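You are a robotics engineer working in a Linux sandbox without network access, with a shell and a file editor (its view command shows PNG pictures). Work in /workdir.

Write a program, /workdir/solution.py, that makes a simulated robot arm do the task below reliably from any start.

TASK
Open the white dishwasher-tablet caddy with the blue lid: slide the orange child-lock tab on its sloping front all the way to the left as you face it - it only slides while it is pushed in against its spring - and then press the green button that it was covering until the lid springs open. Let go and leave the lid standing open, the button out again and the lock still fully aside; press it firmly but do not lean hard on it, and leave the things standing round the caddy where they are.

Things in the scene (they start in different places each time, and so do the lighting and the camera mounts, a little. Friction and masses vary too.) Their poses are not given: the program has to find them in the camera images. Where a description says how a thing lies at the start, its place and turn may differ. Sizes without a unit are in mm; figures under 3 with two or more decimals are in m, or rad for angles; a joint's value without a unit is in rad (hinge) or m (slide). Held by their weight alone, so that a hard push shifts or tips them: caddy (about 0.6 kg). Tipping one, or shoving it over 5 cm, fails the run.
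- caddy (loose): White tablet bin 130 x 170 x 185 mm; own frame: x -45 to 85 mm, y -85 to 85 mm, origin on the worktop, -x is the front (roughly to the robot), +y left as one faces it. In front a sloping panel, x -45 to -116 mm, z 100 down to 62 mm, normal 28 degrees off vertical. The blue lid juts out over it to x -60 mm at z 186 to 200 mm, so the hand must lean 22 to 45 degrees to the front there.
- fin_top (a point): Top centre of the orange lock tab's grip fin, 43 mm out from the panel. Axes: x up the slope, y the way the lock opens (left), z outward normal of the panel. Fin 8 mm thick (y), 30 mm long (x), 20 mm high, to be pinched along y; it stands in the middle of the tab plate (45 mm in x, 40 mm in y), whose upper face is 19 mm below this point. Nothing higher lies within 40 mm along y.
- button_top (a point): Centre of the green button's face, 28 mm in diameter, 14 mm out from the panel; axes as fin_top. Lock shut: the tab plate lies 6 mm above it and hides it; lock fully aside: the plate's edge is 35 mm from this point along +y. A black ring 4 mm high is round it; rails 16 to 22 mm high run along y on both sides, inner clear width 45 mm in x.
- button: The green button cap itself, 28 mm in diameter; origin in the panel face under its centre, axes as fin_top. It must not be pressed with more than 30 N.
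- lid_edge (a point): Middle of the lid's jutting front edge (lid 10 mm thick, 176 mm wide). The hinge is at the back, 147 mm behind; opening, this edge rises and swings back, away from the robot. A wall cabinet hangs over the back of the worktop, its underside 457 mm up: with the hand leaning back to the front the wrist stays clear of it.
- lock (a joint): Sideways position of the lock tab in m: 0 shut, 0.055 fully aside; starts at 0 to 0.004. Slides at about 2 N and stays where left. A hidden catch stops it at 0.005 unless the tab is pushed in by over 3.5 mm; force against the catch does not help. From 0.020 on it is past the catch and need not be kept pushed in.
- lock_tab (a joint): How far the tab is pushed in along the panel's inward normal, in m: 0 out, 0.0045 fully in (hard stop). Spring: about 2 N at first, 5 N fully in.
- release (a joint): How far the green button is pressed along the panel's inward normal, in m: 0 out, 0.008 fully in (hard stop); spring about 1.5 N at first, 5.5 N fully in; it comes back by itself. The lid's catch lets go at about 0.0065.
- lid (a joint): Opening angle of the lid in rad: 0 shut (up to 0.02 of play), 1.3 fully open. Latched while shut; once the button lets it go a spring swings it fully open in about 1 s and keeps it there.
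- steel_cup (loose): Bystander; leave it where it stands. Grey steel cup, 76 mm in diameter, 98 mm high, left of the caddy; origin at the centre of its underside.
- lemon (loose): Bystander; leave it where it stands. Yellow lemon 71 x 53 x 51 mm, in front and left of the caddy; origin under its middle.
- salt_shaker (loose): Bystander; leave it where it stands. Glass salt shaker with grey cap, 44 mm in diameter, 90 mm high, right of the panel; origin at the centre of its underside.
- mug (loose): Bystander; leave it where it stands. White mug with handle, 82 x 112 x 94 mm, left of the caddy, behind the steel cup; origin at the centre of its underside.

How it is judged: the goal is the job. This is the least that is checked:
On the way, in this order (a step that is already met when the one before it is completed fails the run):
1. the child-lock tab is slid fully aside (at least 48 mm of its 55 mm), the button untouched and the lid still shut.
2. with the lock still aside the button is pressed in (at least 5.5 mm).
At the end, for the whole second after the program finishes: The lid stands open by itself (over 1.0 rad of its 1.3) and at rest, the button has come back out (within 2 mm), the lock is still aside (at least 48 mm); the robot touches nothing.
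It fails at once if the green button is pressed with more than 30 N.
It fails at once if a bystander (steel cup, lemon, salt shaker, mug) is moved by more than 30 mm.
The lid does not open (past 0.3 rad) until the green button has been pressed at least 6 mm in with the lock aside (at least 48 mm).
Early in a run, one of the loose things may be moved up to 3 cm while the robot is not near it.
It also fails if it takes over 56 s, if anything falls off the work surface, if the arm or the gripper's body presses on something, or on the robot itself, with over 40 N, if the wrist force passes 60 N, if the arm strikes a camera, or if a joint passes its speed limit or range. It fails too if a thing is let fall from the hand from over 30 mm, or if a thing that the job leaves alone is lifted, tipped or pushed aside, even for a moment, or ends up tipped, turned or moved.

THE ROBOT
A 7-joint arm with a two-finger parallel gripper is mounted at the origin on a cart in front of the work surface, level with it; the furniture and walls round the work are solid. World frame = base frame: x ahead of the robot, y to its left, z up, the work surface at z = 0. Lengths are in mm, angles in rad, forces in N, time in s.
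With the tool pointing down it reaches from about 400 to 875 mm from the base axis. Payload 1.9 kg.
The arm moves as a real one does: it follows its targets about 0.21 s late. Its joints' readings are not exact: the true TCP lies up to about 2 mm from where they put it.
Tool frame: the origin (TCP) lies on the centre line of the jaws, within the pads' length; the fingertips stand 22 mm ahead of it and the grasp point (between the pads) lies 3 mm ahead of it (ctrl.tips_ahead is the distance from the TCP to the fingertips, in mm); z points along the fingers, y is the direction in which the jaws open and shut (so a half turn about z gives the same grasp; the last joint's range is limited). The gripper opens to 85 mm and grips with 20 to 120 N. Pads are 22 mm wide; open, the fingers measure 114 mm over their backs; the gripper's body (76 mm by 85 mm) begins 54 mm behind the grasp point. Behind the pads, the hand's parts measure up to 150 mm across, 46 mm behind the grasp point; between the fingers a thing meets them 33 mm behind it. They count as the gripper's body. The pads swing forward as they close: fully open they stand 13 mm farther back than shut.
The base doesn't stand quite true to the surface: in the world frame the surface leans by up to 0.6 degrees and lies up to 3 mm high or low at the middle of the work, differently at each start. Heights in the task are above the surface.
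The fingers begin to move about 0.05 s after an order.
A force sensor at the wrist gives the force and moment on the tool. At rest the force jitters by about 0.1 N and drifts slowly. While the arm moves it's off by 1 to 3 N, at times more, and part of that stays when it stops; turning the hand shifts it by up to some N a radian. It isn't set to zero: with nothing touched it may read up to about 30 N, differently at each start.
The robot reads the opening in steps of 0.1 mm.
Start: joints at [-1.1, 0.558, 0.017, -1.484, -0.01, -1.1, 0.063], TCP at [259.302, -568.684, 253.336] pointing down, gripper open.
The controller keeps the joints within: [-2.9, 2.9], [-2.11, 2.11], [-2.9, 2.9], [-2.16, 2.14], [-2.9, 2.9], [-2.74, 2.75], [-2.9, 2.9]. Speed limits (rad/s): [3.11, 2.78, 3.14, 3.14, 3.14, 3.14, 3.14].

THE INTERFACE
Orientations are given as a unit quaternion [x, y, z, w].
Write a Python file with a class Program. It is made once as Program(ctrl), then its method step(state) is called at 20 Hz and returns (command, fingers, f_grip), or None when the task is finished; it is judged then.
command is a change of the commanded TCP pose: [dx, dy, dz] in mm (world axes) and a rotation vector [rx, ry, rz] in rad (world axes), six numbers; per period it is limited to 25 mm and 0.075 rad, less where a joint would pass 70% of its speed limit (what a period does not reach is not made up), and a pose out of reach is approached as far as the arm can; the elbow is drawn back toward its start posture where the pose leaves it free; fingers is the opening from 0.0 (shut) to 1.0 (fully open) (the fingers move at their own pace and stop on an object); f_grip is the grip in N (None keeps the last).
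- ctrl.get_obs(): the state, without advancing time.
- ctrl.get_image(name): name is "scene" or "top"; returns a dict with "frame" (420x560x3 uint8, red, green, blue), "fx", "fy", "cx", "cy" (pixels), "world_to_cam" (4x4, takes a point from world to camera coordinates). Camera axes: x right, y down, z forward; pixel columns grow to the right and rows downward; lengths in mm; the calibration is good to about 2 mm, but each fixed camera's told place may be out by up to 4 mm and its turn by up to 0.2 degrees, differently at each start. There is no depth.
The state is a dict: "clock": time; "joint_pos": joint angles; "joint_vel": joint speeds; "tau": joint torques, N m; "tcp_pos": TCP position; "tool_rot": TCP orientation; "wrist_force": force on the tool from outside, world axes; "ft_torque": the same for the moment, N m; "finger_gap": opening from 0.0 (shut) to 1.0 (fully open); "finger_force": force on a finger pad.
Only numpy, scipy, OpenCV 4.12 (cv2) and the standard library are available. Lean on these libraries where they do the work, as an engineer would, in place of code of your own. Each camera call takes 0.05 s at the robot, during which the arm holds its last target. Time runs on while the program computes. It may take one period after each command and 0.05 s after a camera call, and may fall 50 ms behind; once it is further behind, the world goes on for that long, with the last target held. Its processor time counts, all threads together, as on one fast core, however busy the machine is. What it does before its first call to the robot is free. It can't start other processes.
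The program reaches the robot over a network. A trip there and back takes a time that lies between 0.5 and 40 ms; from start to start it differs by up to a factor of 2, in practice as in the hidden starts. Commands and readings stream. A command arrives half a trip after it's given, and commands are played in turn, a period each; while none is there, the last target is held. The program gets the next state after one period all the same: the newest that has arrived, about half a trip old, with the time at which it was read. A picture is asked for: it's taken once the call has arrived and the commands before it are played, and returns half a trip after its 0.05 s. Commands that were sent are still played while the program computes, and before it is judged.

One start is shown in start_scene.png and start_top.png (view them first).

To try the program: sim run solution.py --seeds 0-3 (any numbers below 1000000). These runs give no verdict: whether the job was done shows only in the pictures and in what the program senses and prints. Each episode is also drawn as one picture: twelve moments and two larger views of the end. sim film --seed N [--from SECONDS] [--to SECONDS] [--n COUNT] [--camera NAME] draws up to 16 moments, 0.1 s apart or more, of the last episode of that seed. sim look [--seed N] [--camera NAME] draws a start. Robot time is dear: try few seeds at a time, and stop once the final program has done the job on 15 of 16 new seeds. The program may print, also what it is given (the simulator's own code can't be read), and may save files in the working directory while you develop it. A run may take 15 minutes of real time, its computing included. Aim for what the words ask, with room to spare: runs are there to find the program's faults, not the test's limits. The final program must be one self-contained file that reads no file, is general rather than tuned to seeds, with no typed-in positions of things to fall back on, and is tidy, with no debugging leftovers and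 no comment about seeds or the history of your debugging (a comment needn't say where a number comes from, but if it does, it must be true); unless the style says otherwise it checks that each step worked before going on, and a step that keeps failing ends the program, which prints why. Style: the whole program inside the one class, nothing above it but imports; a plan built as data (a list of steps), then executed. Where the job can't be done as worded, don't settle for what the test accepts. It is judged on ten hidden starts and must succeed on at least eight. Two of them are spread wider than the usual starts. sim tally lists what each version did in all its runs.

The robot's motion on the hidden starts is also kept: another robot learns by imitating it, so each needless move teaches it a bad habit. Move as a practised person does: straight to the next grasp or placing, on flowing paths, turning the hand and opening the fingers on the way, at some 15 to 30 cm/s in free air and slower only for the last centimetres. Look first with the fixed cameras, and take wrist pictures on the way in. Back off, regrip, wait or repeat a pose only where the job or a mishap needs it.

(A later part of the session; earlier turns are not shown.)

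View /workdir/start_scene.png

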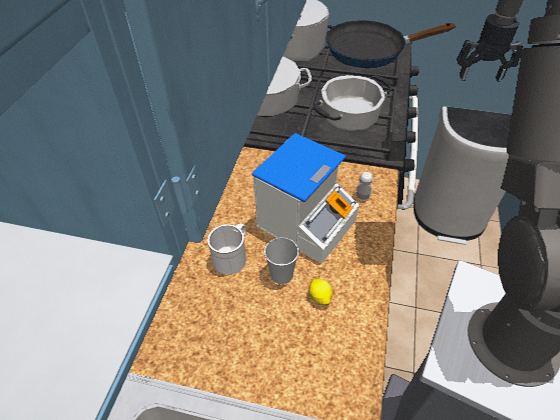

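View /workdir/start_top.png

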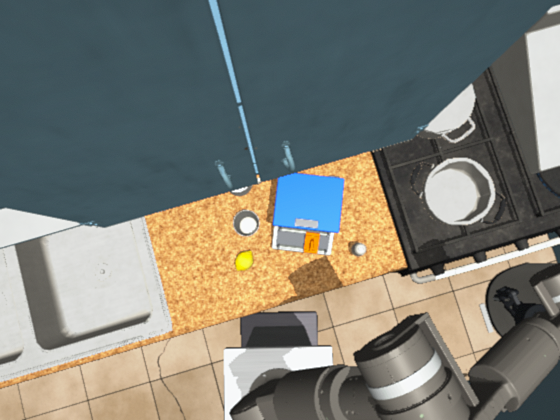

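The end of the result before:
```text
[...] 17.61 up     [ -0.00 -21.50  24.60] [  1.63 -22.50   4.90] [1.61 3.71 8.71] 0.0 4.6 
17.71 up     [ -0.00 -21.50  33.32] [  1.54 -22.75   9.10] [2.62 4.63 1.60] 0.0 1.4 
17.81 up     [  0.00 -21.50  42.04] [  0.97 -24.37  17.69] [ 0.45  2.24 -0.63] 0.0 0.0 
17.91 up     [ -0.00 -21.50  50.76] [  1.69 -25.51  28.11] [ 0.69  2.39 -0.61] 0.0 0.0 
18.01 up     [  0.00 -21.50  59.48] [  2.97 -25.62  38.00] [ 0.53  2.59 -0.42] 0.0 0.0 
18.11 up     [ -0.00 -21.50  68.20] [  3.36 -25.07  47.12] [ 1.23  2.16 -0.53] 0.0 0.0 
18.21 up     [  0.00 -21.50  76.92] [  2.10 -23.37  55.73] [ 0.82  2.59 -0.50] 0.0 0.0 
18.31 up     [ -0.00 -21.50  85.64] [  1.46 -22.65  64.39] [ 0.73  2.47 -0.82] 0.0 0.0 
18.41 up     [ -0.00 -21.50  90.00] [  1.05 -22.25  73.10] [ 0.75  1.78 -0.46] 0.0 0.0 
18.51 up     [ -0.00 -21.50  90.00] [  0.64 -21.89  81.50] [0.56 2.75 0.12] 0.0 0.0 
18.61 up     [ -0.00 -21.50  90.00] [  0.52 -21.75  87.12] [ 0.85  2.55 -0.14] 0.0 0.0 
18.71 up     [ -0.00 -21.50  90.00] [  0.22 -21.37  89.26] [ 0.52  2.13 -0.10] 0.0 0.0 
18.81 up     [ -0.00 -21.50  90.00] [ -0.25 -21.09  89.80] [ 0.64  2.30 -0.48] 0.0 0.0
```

```bash
cd /workdir; cat > fk.py <<'E'
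import numpy as np
from scipy.spatial.transform import Rotation as Ro
np.set_printoptions(precision=2,suppress=True,linewidth=200)
SG=(1,1,1,-1,1,-1,1);OFF=np.array([(0,90,301.4),(0,0,0),(0,-69.8,509.8),(0,0,0),(0,-54,395.7),(0,0,300.4),(0,0,0)])
Q0=np.array([-1.1,.558,.017,-1.484,-.01,-1.1,.063]);LO=np.array([-2.9,-2.11,-2.9,-2.16,-2.9,-2.74,-2.9]);HI=np.array([2.9,2.11,2.9,2.14,2.9,2.75,2.9])
def fk(q):
    R=np.eye(3);p=np.zeros(3);ax=[];o=[]
    for k in range(7):
        c,s=np.cos(SG[k]*q[k]),np.sin(SG[k]*q[k])
        ax.append(SG[k]*R[:,2 if k%2==0 else 1]);o.append(p)
        R=R@(np.array([[c,-s,0],[s,c,0],[0,0,1]]) if k%2==0 else np.array([[c,0,s],[0,1,0],[-s,0,c]]));p=p+R@OFF[k]
    ax=np.array(ax);o=np.array(o)
    return p,R@np.diag([-1,-1,1]),np.vstack([np.cross(ax,p-o).T,ax.T]),o
def target(pose,pt,lean):
    Rz=Ro.from_euler('z',pose[2],degrees=True).as_matrix();A=Rz@Ro.from_euler('y',-28,degrees=True).as_matrix()
    T=Rz@Ro.from_euler('y',-lean,degrees=True).as_matrix()@np.diag([1,-1,-1])
    return Rz@[-80.5,0,81]+[pose[0],pose[1],0]+A@pt-22*T[:,2],T
POSES=[(599,-75,27),(536,-136,-24.2),(579,97,41.8),(646,-126,-.5),(561,25,4),(577,28,24.3)]
if __name__=='__main__':
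    from scipy.optimize import least_squares
    for pose in POSES:
      for lean in (28,22):
        p,T=target(pose,[0,-26,30],lean);print(pose,lean)
        for sgn in(1,-1):
          q=np.array([np.arctan2(p[1],p[0]),.5,0,-2.1,0,-.2,0]);out=[]
          for q3 in np.arange(0,2.2,.2)*sgn:
            def f(x):
                a,R,_,_=fk(np.insert(x,2,q3));return np.r_[a-p,300*Ro.from_matrix(R@T.T).as_rotvec()]
            r=least_squares(f,np.delete(q,2));q=np.insert(r.x,2,q3);out.append(q[3])
            if q[3]>-2.15 and r.cost<.01: print('   first ok',q,fk(q)[3][3]);break
          else: print('   none',np.array(out))
E
python3 fk.py; python3 -c "
import pickle,glob
for f in sorted(glob.glob('data/g*')): print(f,pickle.load(open(f,'rb'))['scene']['world_to_cam'][0,3])"
```

```text
(599, -75, 27) 28
   first ok [-0.47  0.52  0.   -2.01  0.95 -0.49 -1.76] [237.19 -96.72 742.64]
   first ok [-0.47  0.52 -0.   -2.01  0.95 -0.49 -1.76] [237.19 -96.72 742.64]
(599, -75, 27) 22
   first ok [-0.39  0.52  0.   -1.98  0.67 -0.47 -1.44] [241.6  -77.41 744.05]
   first ok [-0.39  0.52 -0.   -1.98  0.67 -0.47 -1.44] [241.6  -77.41 744.05]
(536, -136, -24.2) 28
   none [-2.34 -2.37 -2.4  -2.43 -2.46 -2.49 -2.51 -2.52 -2.53 -2.54 -2.54]
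   none [-2.34 -2.37 -2.42 -2.44 -2.45 -2.44 -2.44 -2.45 -2.46 -2.48 -2.51]
(536, -136, -24.2) 22
   none [-2.39 -2.33 -2.34 -2.36 -2.38 -2.41 -2.43 -2.44 -2.45 -2.45 -2.45]
   none [-2.39 -2.37 -2.41 -2.4  -2.39 -2.38 -2.37 -2.37 -2.38 -2.39 -2.42]
(579, 97, 41.8) 28
   first ok [-0.18  0.5   0.   -2.07  1.   -0.46 -1.8 ] [244.01 -24.98 748.77]
   first ok [-0.18  0.5  -0.   -2.07  1.   -0.46 -1.8 ] [244.01 -24.98 748.77]
(579, 97, 41.8) 22
   first ok [-0.1   0.49  0.   -2.04  0.7  -0.44 -1.45] [242.31  -4.63 750.37]
   first ok [-0.1   0.49 -0.   -2.04  0.7  -0.44 -1.45] [242.31  -4.63 750.37]
(646, -126, -0.5) 28
   first ok [-0.33  0.51  0.   -2.06  0.94 -0.19 -1.21] [240.23 -61.17 747.33]
   first ok [-0.33  0.51 -0.   -2.06  0.94 -0.19 -1.21] [240.23 -61.17 747.33]
(646, -126, -0.5) 22
   first ok [-0.27  0.51  0.   -2.03  0.41 -0.25 -0.64] [246.34 -47.55 745.65]
   first ok [-0.27  0.51 -0.   -2.03  0.41 -0.25 -0.64] [246.34 -47.55 745.65]
(561, 25, 4) 28
   none [-2.45 -2.42 -2.39 -2.41 -2.44 -2.46 -2.48 -2.5  -2.51 -2.51 -2.51]
   none [-2.45 -2.46 -2.45 -2.44 -2.43 -2.42 -2.42 -2.42 -2.43 -2.45 -2.48]
(561, 25, 4) 22
   none [-2.33 -2.41 -2.5  -2.56 -2.6  -2.64 -2.66 -2.68 -2.69 -2.7  -2.7 ]
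   first ok [ 0.42  0.57 -0.6  -2.13  1.25 -0.37 -1.27] [208.15 127.8  751.78]
(577, 28, 24.3) 28
   none [-2.17 -2.21 -2.26 -2.33 -2.44 -2.55 -2.59 -2.62 -2.63 -2.64 -2.64]
   first ok [-0.11  0.49 -0.2  -2.13  1.27 -0.42 -1.86] [230.1   -4.4  757.02]
(577, 28, 24.3) 22
   first ok [-0.16  0.45  0.   -2.13  0.74 -0.31 -1.27] [220.94 -15.83 761.01]
   first ok [-0.16  0.45 -0.   -2.13  0.74 -0.31 -1.27] [220.94 -15.83 761.01]
data/g00.pkl 485.73602559859336
data/g01.pkl 477.8585170404747
data/g02.pkl 513.9587598967565
data/g03.pkl 478.8286116946716
data/g04.pkl 514.1079165865835
data/g05.pkl 497.6703412497536
```

```bash
cd /workdir; cat > feas.py <<'E'
from fk import *
rng=np.random.default_rng(0)
def ik(p,T,q,n=150):
    for i in range(n):
        a,R,J,_=fk(q);e=np.r_[p-a,300*Ro.from_matrix(T@R.T).as_rotvec()];J=J*np.r_[1,1,1,300,300,300][:,None]
        if np.linalg.norm(e)<.05:break
        free=np.ones(7,bool)
        for _ in range(3):
            Jf=J*free;dq=Jf.T@np.linalg.solve(Jf@Jf.T+100*np.eye(6),e)
            hit=((q<=LO+1e-9)&(dq<0))|((q>=HI-1e-9)&(dq>0))
            if not hit.any():break
            free&=~hit
        q=np.clip(q+dq*min(1,.2/abs(dq).max()),LO,HI)
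    return q,np.linalg.norm(e)
if __name__=='__main__':
  for pose in POSES[1],POSES[4]:
    for lean in (28,22,18,14,10):
        p,T=target(pose,[0,-26,30],lean);S=[]
        for k in range(40):
            q,e=ik(p,T,np.array([rng.uniform(-2,2),rng.uniform(0,1.2),rng.uniform(-2,2),-2,rng.uniform(-2.5,2.5),rng.uniform(-1,1),rng.uniform(-2,2)]))
            S.append((e,q))
        ok=[q for e,q in S if e<.1];ok.sort(key=lambda q:abs(q[2]))
        print(pose,lean,len(ok),round(min(e for e,q in S),1),*ok[:3])
E
python3 feas.py; sim look --seed 10 --camera top; ls pics
```

```text
(536, -136, -24.2) 28 0 5.2
(536, -136, -24.2) 22 23 0.0 [ 0.28  0.57 -0.62 -2.16  1.15 -0.26 -0.87] [ 0.28  0.57 -0.62 -2.16  1.15 -0.26 -0.87] [ 0.28  0.57 -0.62 -2.16  1.15 -0.26 -0.87]
(536, -136, -24.2) 18 24 0.0 [ 0.21  0.53 -0.49 -2.16  0.71 -0.25 -0.42] [ 0.21  0.53 -0.49 -2.16  0.71 -0.25 -0.42] [ 0.21  0.53 -0.49 -2.16  0.71 -0.25 -0.42]
(536, -136, -24.2) 14 25 0.0 [ 0.13  0.5  -0.36 -2.16  0.39 -0.29 -0.11] [ 0.13  0.5  -0.36 -2.16  0.39 -0.29 -0.11] [ 0.13  0.5  -0.36 -2.16  0.39 -0.29 -0.11]
(536, -136, -24.2) 10 19 0.0 [ 0.01  0.47 -0.23 -2.15  0.17 -0.37  0.09] [ 0.06  0.49 -0.3  -2.13  0.26 -0.38 -0.  ] [ 0.09  0.5  -0.34 -2.12  0.32 -0.39 -0.06]
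(561, 25, 4) 28 19 0.0 [ 0.63  0.86 -1.07 -2.16  1.77 -0.79 -1.7 ] [ 0.63  0.86 -1.07 -2.16  1.77 -0.79 -1.7 ] [ 0.63  0.86 -1.07 -2.16  1.77 -0.79 -1.7 ]
(561, 25, 4) 22 24 0.0 [ 0.31  0.51 -0.43 -2.16  1.11 -0.27 -1.14] [ 0.31  0.51 -0.43 -2.16  1.11 -0.27 -1.14] [ 0.31  0.51 -0.43 -2.16  1.11 -0.27 -1.15]
(561, 25, 4) 18 19 0.0 [ 0.27  0.48 -0.31 -2.16  0.67 -0.26 -0.69] [ 0.27  0.48 -0.31 -2.16  0.67 -0.26 -0.69] [ 0.27  0.48 -0.31 -2.16  0.67 -0.26 -0.69]
(561, 25, 4) 14 23 0.0 [ 0.21  0.46 -0.21 -2.16  0.34 -0.3  -0.35] [ 0.21  0.46 -0.21 -2.16  0.34 -0.3  -0.35] [ 0.21  0.46 -0.21 -2.16  0.34 -0.3  -0.35]
(561, 25, 4) 10 20 0.0 [ 0.1   0.44 -0.07 -2.16  0.09 -0.37 -0.1 ] [ 0.1   0.44 -0.07 -2.16  0.09 -0.37 -0.1 ] [ 0.1   0.44 -0.07 -2.16  0.09 -0.37 -0.1 ]
picture: /workdir/pics/look_1.png
film_8_0.png
film_8_1.png
look_1.png
/workdir/feas.py:13: RuntimeWarning: divide by zero encountered in scalar divide
  q=np.clip(q+dq*min(1,.2/abs(dq).max()),LO,HI)
```

```bash
cd /workdir; cat > top.txt <<'E'
import cv2
import numpy as np
from scipy.interpolate import BPoly
from scipy.optimize import least_squares
from scipy.spatial.transform import Rotation


class Program:
    """Opens the tablet caddy: pinches the lock tab, pushes it in, slides it left, presses the button.

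    Lengths are in mm, forces in N. The caddy's pose is (x, y, yaw). The panel frame has its origin
    in the middle of the sloping panel, x up the slope, y to the left and z along the outward normal.
    Motion is planned for the fingertips in that frame.
    """

    DT = 0.05
    FULL_GAP, GRIP = 85.0, 20.0
    TRIES = 3

    # The caddy, in its own frame.
    LID_FRONT, LID_BACK, LID_SIDE, LID_Z, LID_BULGE = -60.0, 87.0, 88.0, 193.0, 0.5
    LABEL_X, LABEL_HALF = -42.0, (10.0, 30.0)
    PANEL_CENTRE = np.array([-80.5, 0.0, 81.0])
    PANEL_AXES = Rotation.from_euler("y", -28, degrees=True).as_matrix()

    # The lock and the button, in the panel frame.
    FIN_TOP, PLATE_TOP, BUTTON_TOP = 43.0, 24.0, 14.0
    BUTTON_Y, LOCK_TRAVEL, LOCK_PLAY, CATCH_END = -27.5, 55.0, 4.0, 20.0

    def __init__(self, ctrl):
        self.ctrl = ctrl
        self.state = None
        self.tip = self.rot = None          # commanded fingertip position and tool orientation
        self.gap = self.FULL_GAP            # commanded opening
        self.pose = None
        self.camera_bias = {}               # agreed caddy pose minus the pose one camera reports
        self.lock = 0.0
        self.force_zero = np.zeros(3)
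        self.runner = self.execute(self.make_plan())

    # ------------------------------------------------------------ plan
    def make_plan(self):
        """Each step is (name, action, arguments, the step to go back to if it fails)."""
        return [
            ("find caddy", self.find_caddy, {}, "find caddy"),
            ("reach", self.reach, dict(height=self.FIN_TOP + 35, gap=28.0), "reach"),
            ("look again", self.look_again, {}, "look again"),
            ("straddle fin", self.straddle_fin, dict(height=self.PLATE_TOP + 7), "reach"),
            ("pinch fin", self.pinch_fin, {}, "reach"),
            ("push tab in", self.push_tab, dict(force=7.0), "reach"),
            ("slide tab", self.slide_tab, dict(force=10.0), "reach"),
            ("go to button", self.go_to_button, dict(height=self.BUTTON_TOP + 16), "reach"),
            ("check lock", self.check_lock, dict(least=50.0), "reach"),
            ("press button", self.press_button, dict(force=7.5), "press button"),
            ("withdraw", self.withdraw, dict(height=85.0), "withdraw"),
            ("check lid", self.check_lid, {}, "press button"),
        ]

    def execute(self, plan):
        """Runs the plan. An action yields once per period and returns why it failed, or None."""
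        names = [step[0] for step in plan]
        failures = dict.fromkeys(names, 0)
        i = 0
        while i < len(plan):
            name, action, arguments, go_back_to = plan[i]
            self.phase = name
            why = yield from action(**arguments)
            if why is None:
                i += 1
                continue
            failures[name] += 1
            print(f"{name}: {why}")
            if self.pose is not None:
                yield from self.get_clear()
            if failures[name] == self.TRIES:
                print(f"Giving up: '{name}' failed {self.TRIES} times.")
                return
            i = names.index(go_back_to)
        print("Done: the lock is aside and the lid stands open.")

    def step(self, state):
        self.state = state
        if self.tip is None:
            self.rot = Rotation.from_quat(state["tool_rot"])
            self.tip = self.measured_tip()
        tcp, rot = self.commanded_tcp(), self.rot
        try:
            next(self.runner)
        except StopIteration:
            return None
        command = np.r_[self.commanded_tcp() - tcp, (self.rot * rot.inv()).as_rotvec()]
        return command, self.gap / self.FULL_GAP, self.GRIP

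    # ------------------------------------------------------------ actions
    def find_caddy(self):
        cams = {name: self.ctrl.get_image(name) for name in ("scene", "top")}
        rough = self.search_lid(cams.values(), (600.0, 0.0), 320.0, np.radians(np.arange(-72, 73, 4)))
        fits = {} if rough is None else {name: self.fit_lid(cam, rough) for name, cam in cams.items()}
        fits = {name: fit for name, fit in fits.items() if fit is not None}
        if not fits or np.ptp(list(fits.values()), axis=0)[:2].max() > 20:
            yield from self.hold(0.3)
            return "the cameras do not agree on a blue lid"
        self.pose = np.mean(list(fits.values()), axis=0)
        self.camera_bias = {name: self.pose - fit for name, fit in fits.items()}
        seen = [self.tab_y(cams[name], fit) for name, fit in fits.items()]
        locks = [y - self.BUTTON_Y for y in seen if y is not None] or [self.LOCK_PLAY / 2]
        self.lock = np.clip(np.mean(locks), 0.0, self.LOCK_PLAY)

    def reach(self, height, gap):
        """One sweep to above the fin, turning the hand and narrowing the fingers on the way."""
        self.gap = gap
        goal = np.array([0.0, self.BUTTON_Y + self.lock, height])
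        swing = min(70.0, np.linalg.norm(goal - self.to_panel(self.tip)) / 4)
        yield from self.glide([goal + [-swing / 2, 0, swing], goal], 280.0, rot=self.hand_rotation())

    def look_again(self):
        """The caddy may have been moved while the hand was on its way."""
        if self.track_caddy() is None:
            yield from self.hold(0.2)
            return "the lid is hidden"

    def straddle_fin(self, height):
        goal = np.array([0.0, self.BUTTON_Y + self.lock, height])
        self.force_zero = self.state["wrist_force"].copy()
        blocked = lambda: self.force()[2] > 6.0
        yield from self.glide([goal + [0, 0, 30], goal + [0, 0, 20], goal], 90.0,
                              rot=self.hand_rotation(), stop=blocked)
        for _ in range(12):
            if blocked():
                return "a finger met something"
            if np.linalg.norm(self.to_panel(self.measured_tip()) - goal) < 3.5:
                return None
            yield
        return "the arm does not get to the fin"

    def pinch_fin(self):
        self.force_zero = self.state["wrist_force"].copy()
        for _ in range(25):
            self.gap = max(0.0, self.gap - 70.0 * self.DT)
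            yield
            if self.state["finger_force"] > self.GRIP / 2:
                break
        self.gap = 0.0
        if not 5.0 < self.measured_gap() < 11.0:
            return f"the fingers closed to {self.measured_gap():.1f} mm, not on the fin"

    def push_tab(self, force):
        """Pushes the tab to its stop, drawing down the slope as well so as not to shove the caddy."""
        start = self.to_panel(self.measured_tip())
        pushed = 0.0
        while pushed < 12.0:
            depth = start[2] - self.to_panel(self.measured_tip())[2]
            if self.force()[2] > (force if depth > 2.5 else force + 4):
                return None
            speed = 12.0 if pushed < 2.4 else 4.0
            pushed += speed * self.DT
            self.nudge([self.bear_down(), 0.0, -speed])
            yield
        return "the tab's stop was not felt"

    def slide_tab(self, force):
        """Slides the tab to its end stop while holding it in with a steady force."""
        start = self.to_panel(self.measured_tip())[1]
        distance = self.LOCK_TRAVEL - self.lock + 1.0
        sent = speed = 0.0
        for _ in range(120):
            travel = self.to_panel(self.measured_tip())[1] - start
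            _, side, normal = self.force()
            if travel > distance - 0.5 or (side < -4.5 and travel > distance - 8):
                return None
            if side < -9.0 or sent > distance + 12:
                return None if travel > distance - 8 else f"the tab stuck after {travel:.0f} mm"
            at_catch = self.lock + travel < self.CATCH_END
            wanted = 0.0 if at_catch and normal < 5.5 else np.interp(
                sent, [0, 8, 16, distance - 14, distance - 1], [20, 25, 55, 55, 6])
            speed = min(wanted, speed + 200.0 * self.DT)
            sent += speed * self.DT
            self.nudge([self.bear_down(), speed, np.clip(0.25 * (normal - force) if normal > force
                                                         else 0.6 * (normal - force), -4.0, 3.0)])
            yield
        return "the tab could not be held in"

    def go_to_button(self, height):
        """Lets go of the fin and arcs over it to the button, shutting the fingers on the way."""
        fin = self.to_panel(self.measured_tip())
        self.gap = 22.0
        yield
        top = self.FIN_TOP + 22
        button = np.array([fin[0], fin[1] - self.LOCK_TRAVEL, height])
        path = [[fin[0], fin[1], top], [fin[0], fin[1], top], [button[0], button[1], top], button]
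        for _ in self.glide(path, 150.0):
            if self.to_panel(self.measured_tip())[2] > self.FIN_TOP + 5:
                self.gap = 0.0
            yield
        self.gap = 0.0
        self.button = button

    def check_lock(self, least):
        view = self.track_caddy()
        tab = None if view is None else self.tab_y(*view)
        if tab is None:
            yield from self.hold(0.2)
            return "the tab is hidden"
        self.lock = tab - self.BUTTON_Y
        if self.lock < least:
            return f"the lock is only {self.lock:.0f} mm aside"

    def press_button(self, force):
        """Comes down on the button, slowing from the first touch, until its stop is felt."""
        zero_at = self.BUTTON_TOP + 10
        touch = None
        for _ in range(140):
            at, sent = self.to_panel(self.measured_tip()), self.to_panel(self.tip)
            if touch is None and self.state["finger_force"] > 0.5:
                touch = at[2]
            if touch is None and at[2] > zero_at:
                self.force_zero = self.state["wrist_force"].copy()
            if self.force()[2] > force:
                depth = 0.0 if touch is None else touch - at[2]
                return None if depth > 5.5 else f"blocked after {depth:.1f} mm"
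            if sent[2] < -4.0:
                break
            if touch is None:
                speed = np.interp(sent[2], [self.BUTTON_TOP + 3, self.BUTTON_TOP + 15], [14.0, 60.0])
            else:
                speed = 12.0 if touch - sent[2] < 6.5 else 3.5
            aim = np.clip(4.0 * (np.array([0.0, self.BUTTON_Y]) - sent[:2]), -40.0, 40.0)
            self.nudge([*(aim if touch is None else (0.0, 0.0)), -speed])
            yield
        return "the button's stop was not felt"

    def withdraw(self, height):
        x, y, _ = self.to_panel(self.tip)
        yield from self.glide([[x, y, height]], 150.0)
        yield from self.hold(0.3)
        if self.state["finger_force"] > 0.5 and self.measured_gap() > 1.0:
            return "the fingers still touch something"

    def check_lid(self):
        """Shut, the lid shows as solid blue over the front of the bin."""
        x, y = np.meshgrid(np.arange(-56.0, -20.0, 4.0), np.arange(-80.0, 81.0, 4.0))
        front = self.to_world(self.pose, np.dstack([x, y, np.full_like(x, self.LID_Z)]))
        self.cover = self.blue_mask(self.ctrl.get_image("scene"), front).mean()
        if self.cover > 0.5:
            return "the lid is still shut"
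        yield from self.hold(0.2)

    def get_clear(self):
        """After a mishap: lets go and rises from the panel."""
        x, y, z = self.to_panel(self.tip)
        if z < self.FIN_TOP + 20:
            if self.measured_gap() > 3.0:
                self.gap = 28.0
            yield from self.hold(0.1)
            yield from self.glide([[x, y, self.FIN_TOP + 25]], 120.0)

    # ------------------------------------------------------------ motion and sensing
    def hand_rotation(self):
        """Jaws along the panel's y, the hand leaning to the front."""
        return Rotation.from_euler("ZYX", [self.pose[2], -np.radians(23.0), np.pi])

    def glide(self, points, speed, rot=None, stop=None):
        """Follows the Bezier curve with these panel-frame control points, from rest to rest."""
        controls = np.array([self.tip] + [self.from_panel(p) for p in points])
        curve = BPoly(controls[:, None], [0, 1])
        u = np.linspace(0, 1, 100)
        along = np.r_[0, np.cumsum(np.linalg.norm(np.diff(curve(u), axis=0), axis=1) + 1e-9)]
        rot0 = self.rot
        turn = np.zeros(3) if rot is None else (rot * rot0.inv()).as_rotvec()
        ramp = 0.15 + speed / 700.0
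        cruise = max(along[-1] / speed, np.linalg.norm(turn) / 0.7, ramp)
        t = np.arange(self.DT / 2, cruise + ramp, self.DT)
        pace = np.sin(np.pi / 2 * np.clip(np.minimum(t, cruise + ramp - t) / ramp, 0, 1)) ** 2
        for share in np.cumsum(pace) / pace.sum():
            if stop is not None and stop():
                return
            self.tip = curve(np.interp(share * along[-1], along, u))
            self.rot = Rotation.from_rotvec(share * turn) * rot0
            yield

    def nudge(self, velocity):
        """Moves the target for one period at a panel-frame velocity."""
        self.tip = self.tip + self.panel_axes() @ velocity * self.DT

    def bear_down(self):
        """Speed along the slope that turns the push on the caddy toward the vertical."""
        shove = -(self.PANEL_AXES @ self.force())[0]
        return np.clip(-2.5 * shove, -10.0, 10.0)

    def hold(self, seconds):
        for _ in range(round(seconds / self.DT)):
            yield

    def commanded_tcp(self):
        return self.tip - self.rot.apply([0, 0, self.ctrl.tips_ahead])

    def measured_tip(self):
        ahead = Rotation.from_quat(self.state["tool_rot"]).apply([0, 0, self.ctrl.tips_ahead])
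        return self.state["tcp_pos"] + ahead

    def measured_gap(self):
        return self.state["finger_gap"] * self.FULL_GAP

    def force(self):
        """Force on the tool in the panel frame, relative to the last zeroing."""
        return (self.state["wrist_force"] - self.force_zero) @ self.panel_axes()

    def panel_axes(self):
        return Rotation.from_euler("z", self.pose[2]).as_matrix() @ self.PANEL_AXES

    def from_panel(self, point):
        return self.to_world(self.pose, self.PANEL_CENTRE) + self.panel_axes() @ point

    def to_panel(self, point):
        return (point - self.to_world(self.pose, self.PANEL_CENTRE)) @ self.panel_axes()

E
cat > track.txt <<'E'

    def track_caddy(self):
        """Updates the pose from the first camera that sees the lid; returns its picture and fit."""
        for name, bias in self.camera_bias.items():
            cam = self.ctrl.get_image(name)
            rough = self.search_lid([cam], self.pose[:2], 48.0, self.pose[2] + np.radians(np.arange(-16, 17, 4)))
            fit = None if rough is None else self.fit_lid(cam, rough)
            if fit is not None:
                self.pose = fit + bias
                return cam, fit
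        return None
E
cat top.txt vis.txt track.txt > solution.py
cat > wrap.txt <<'E'


_P=Program
class Program(_P):
    def __init__(s,ctrl):
        s.log=[];s.pics=[];s.phase=''
        class C:
            tips_ahead=ctrl.tips_ahead
            def get_image(_,n):
                c=ctrl.get_image(n);s.pics.append((n,s.phase,c));return c
        super().__init__(C())
    def track_caddy(s):
        p=s.pose.copy();r=super().track_caddy();print(s.phase,'moved',((s.pose-p)*[1,1,57.3]).round(1),None if r is None else s.tab_y(*r)+27.5);return r
    def step(s,st):
        r=super().step(st)
        s.log.append(dict(st,cmd=s.tip.copy(),R=s.rot.as_quat(),f=s.gap,ph=s.phase,pose=s.pose,z0=s.force_zero,lock=s.lock))
        if r is None:
            import pickle
            k='%d_%d'%tuple(s.log[0]['pose'][:2]);print(k,round(s.pose[2]*57.3),'lock0',s.log[0]['lock'],'cover',getattr(s,'cover',None))
            for ph in('push tab in','slide tab','press button','withdraw'):
                F=np.array([(l['wrist_force']-l['z0'])@s.panel_axes() for l in s.log if l['ph']==ph])
                if len(F):print(ph,len(F),F.min(0).round(1),F.max(0).round(1))
            pickle.dump((s.log,s.pics),open('/workdir/data/run_%s.pkl'%k,'wb'))
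        return r
E
cat > pl.py <<'E'
import pickle,sys,numpy as np
from scipy.spatial.transform import Rotation as Ro
log,pics=pickle.load(open('data/run_%s.pkl'%sys.argv[1],'rb'));n=int(sys.argv[2]) if len(sys.argv)>2 else 2
pose=[l for l in log if l['ph']=='straddle fin'][0]['pose']
Rz=Ro.from_euler('z',pose[2]).as_matrix();A=Rz@Ro.from_euler('y',-28,degrees=True).as_matrix();O=Rz@[-80.5,0,81]+[pose[0],pose[1],0]
f=lambda a,d=1:' '.join('%6.*f'%(d,x) for x in a)
for i,l in enumerate(log):
    if i%(6 if l['ph']=='reach' else n): continue
    R=Ro.from_quat(l['tool_rot'])
    print('%5.2f %-8s'%(l['clock'],l['ph'][:8]),f((l['cmd']-O)@A),'|',f((l['tcp_pos']+R.apply([0,0,22])-O)@A),'|',f((l['wrist_force']-l['z0'])@A),'| %4.1f %4.1f %4.1f|'%(l['finger_gap']*85,l['finger_force'],57.3*(R*Ro.from_quat(l['R']).inv()).magnitude()),f(l['joint_pos'][:6],2))
E
cat solution.py wrap.txt > dev.py; sim run dev.py --seeds 2; sim run dev.py --seeds 5
```

```text
seed 2: ran (12.57 s)
  peaks (forces smoothed over 0.04 s; joint_speed as a share of its limit): {'wrist_N': 1.56, 'joint_speed': 0.66}
  printed:
    look again moved [-0.  0. -0.] 4.0
    straddle fin: the arm does not get to the fin
    look again moved [0. 0. 0.] 5.0
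    straddle fin: the arm does not get to the fin
    look again moved [-0.  0. -0.] 5.0
    straddle fin: the arm does not get to the fin
    Giving up: 'straddle fin' failed 3 times.
    535_-134 -24 lock0 2.75 cover None
seed 2 drawn, picture: /workdir/pics/film_9_2.png
1 run
seed 5: ran (12.66 s)
  peaks (forces smoothed over 0.04 s; joint_speed as a share of its limit): {'wrist_N': 35.26, 'joint_speed': 0.62}
  printed:
    look again moved [-0.  0. -0.] 4.5
    check lock moved [0.4 1.7 0.5] 56.5
    Done: the lock is aside and the lid stands open.
    560_24 4 lock0 3.75 cover 0.13008130081300814
    push tab in 17 [ 0.1 -1.6  2.1] [4.3 0.3 5.2]
    slide tab 39 [ 1.5 -2.2  8. ] [16.6  0.5 36. ]
    press button 37 [ 0.  -0.4  0. ] [1.3 0.8 6.3]
    withdraw 24 [-0.5 -1.5  0.3] [ 4.2  1.8 14.3]
seed 5 drawn, picture: /workdir/pics/film_10_5.png
1 run
```

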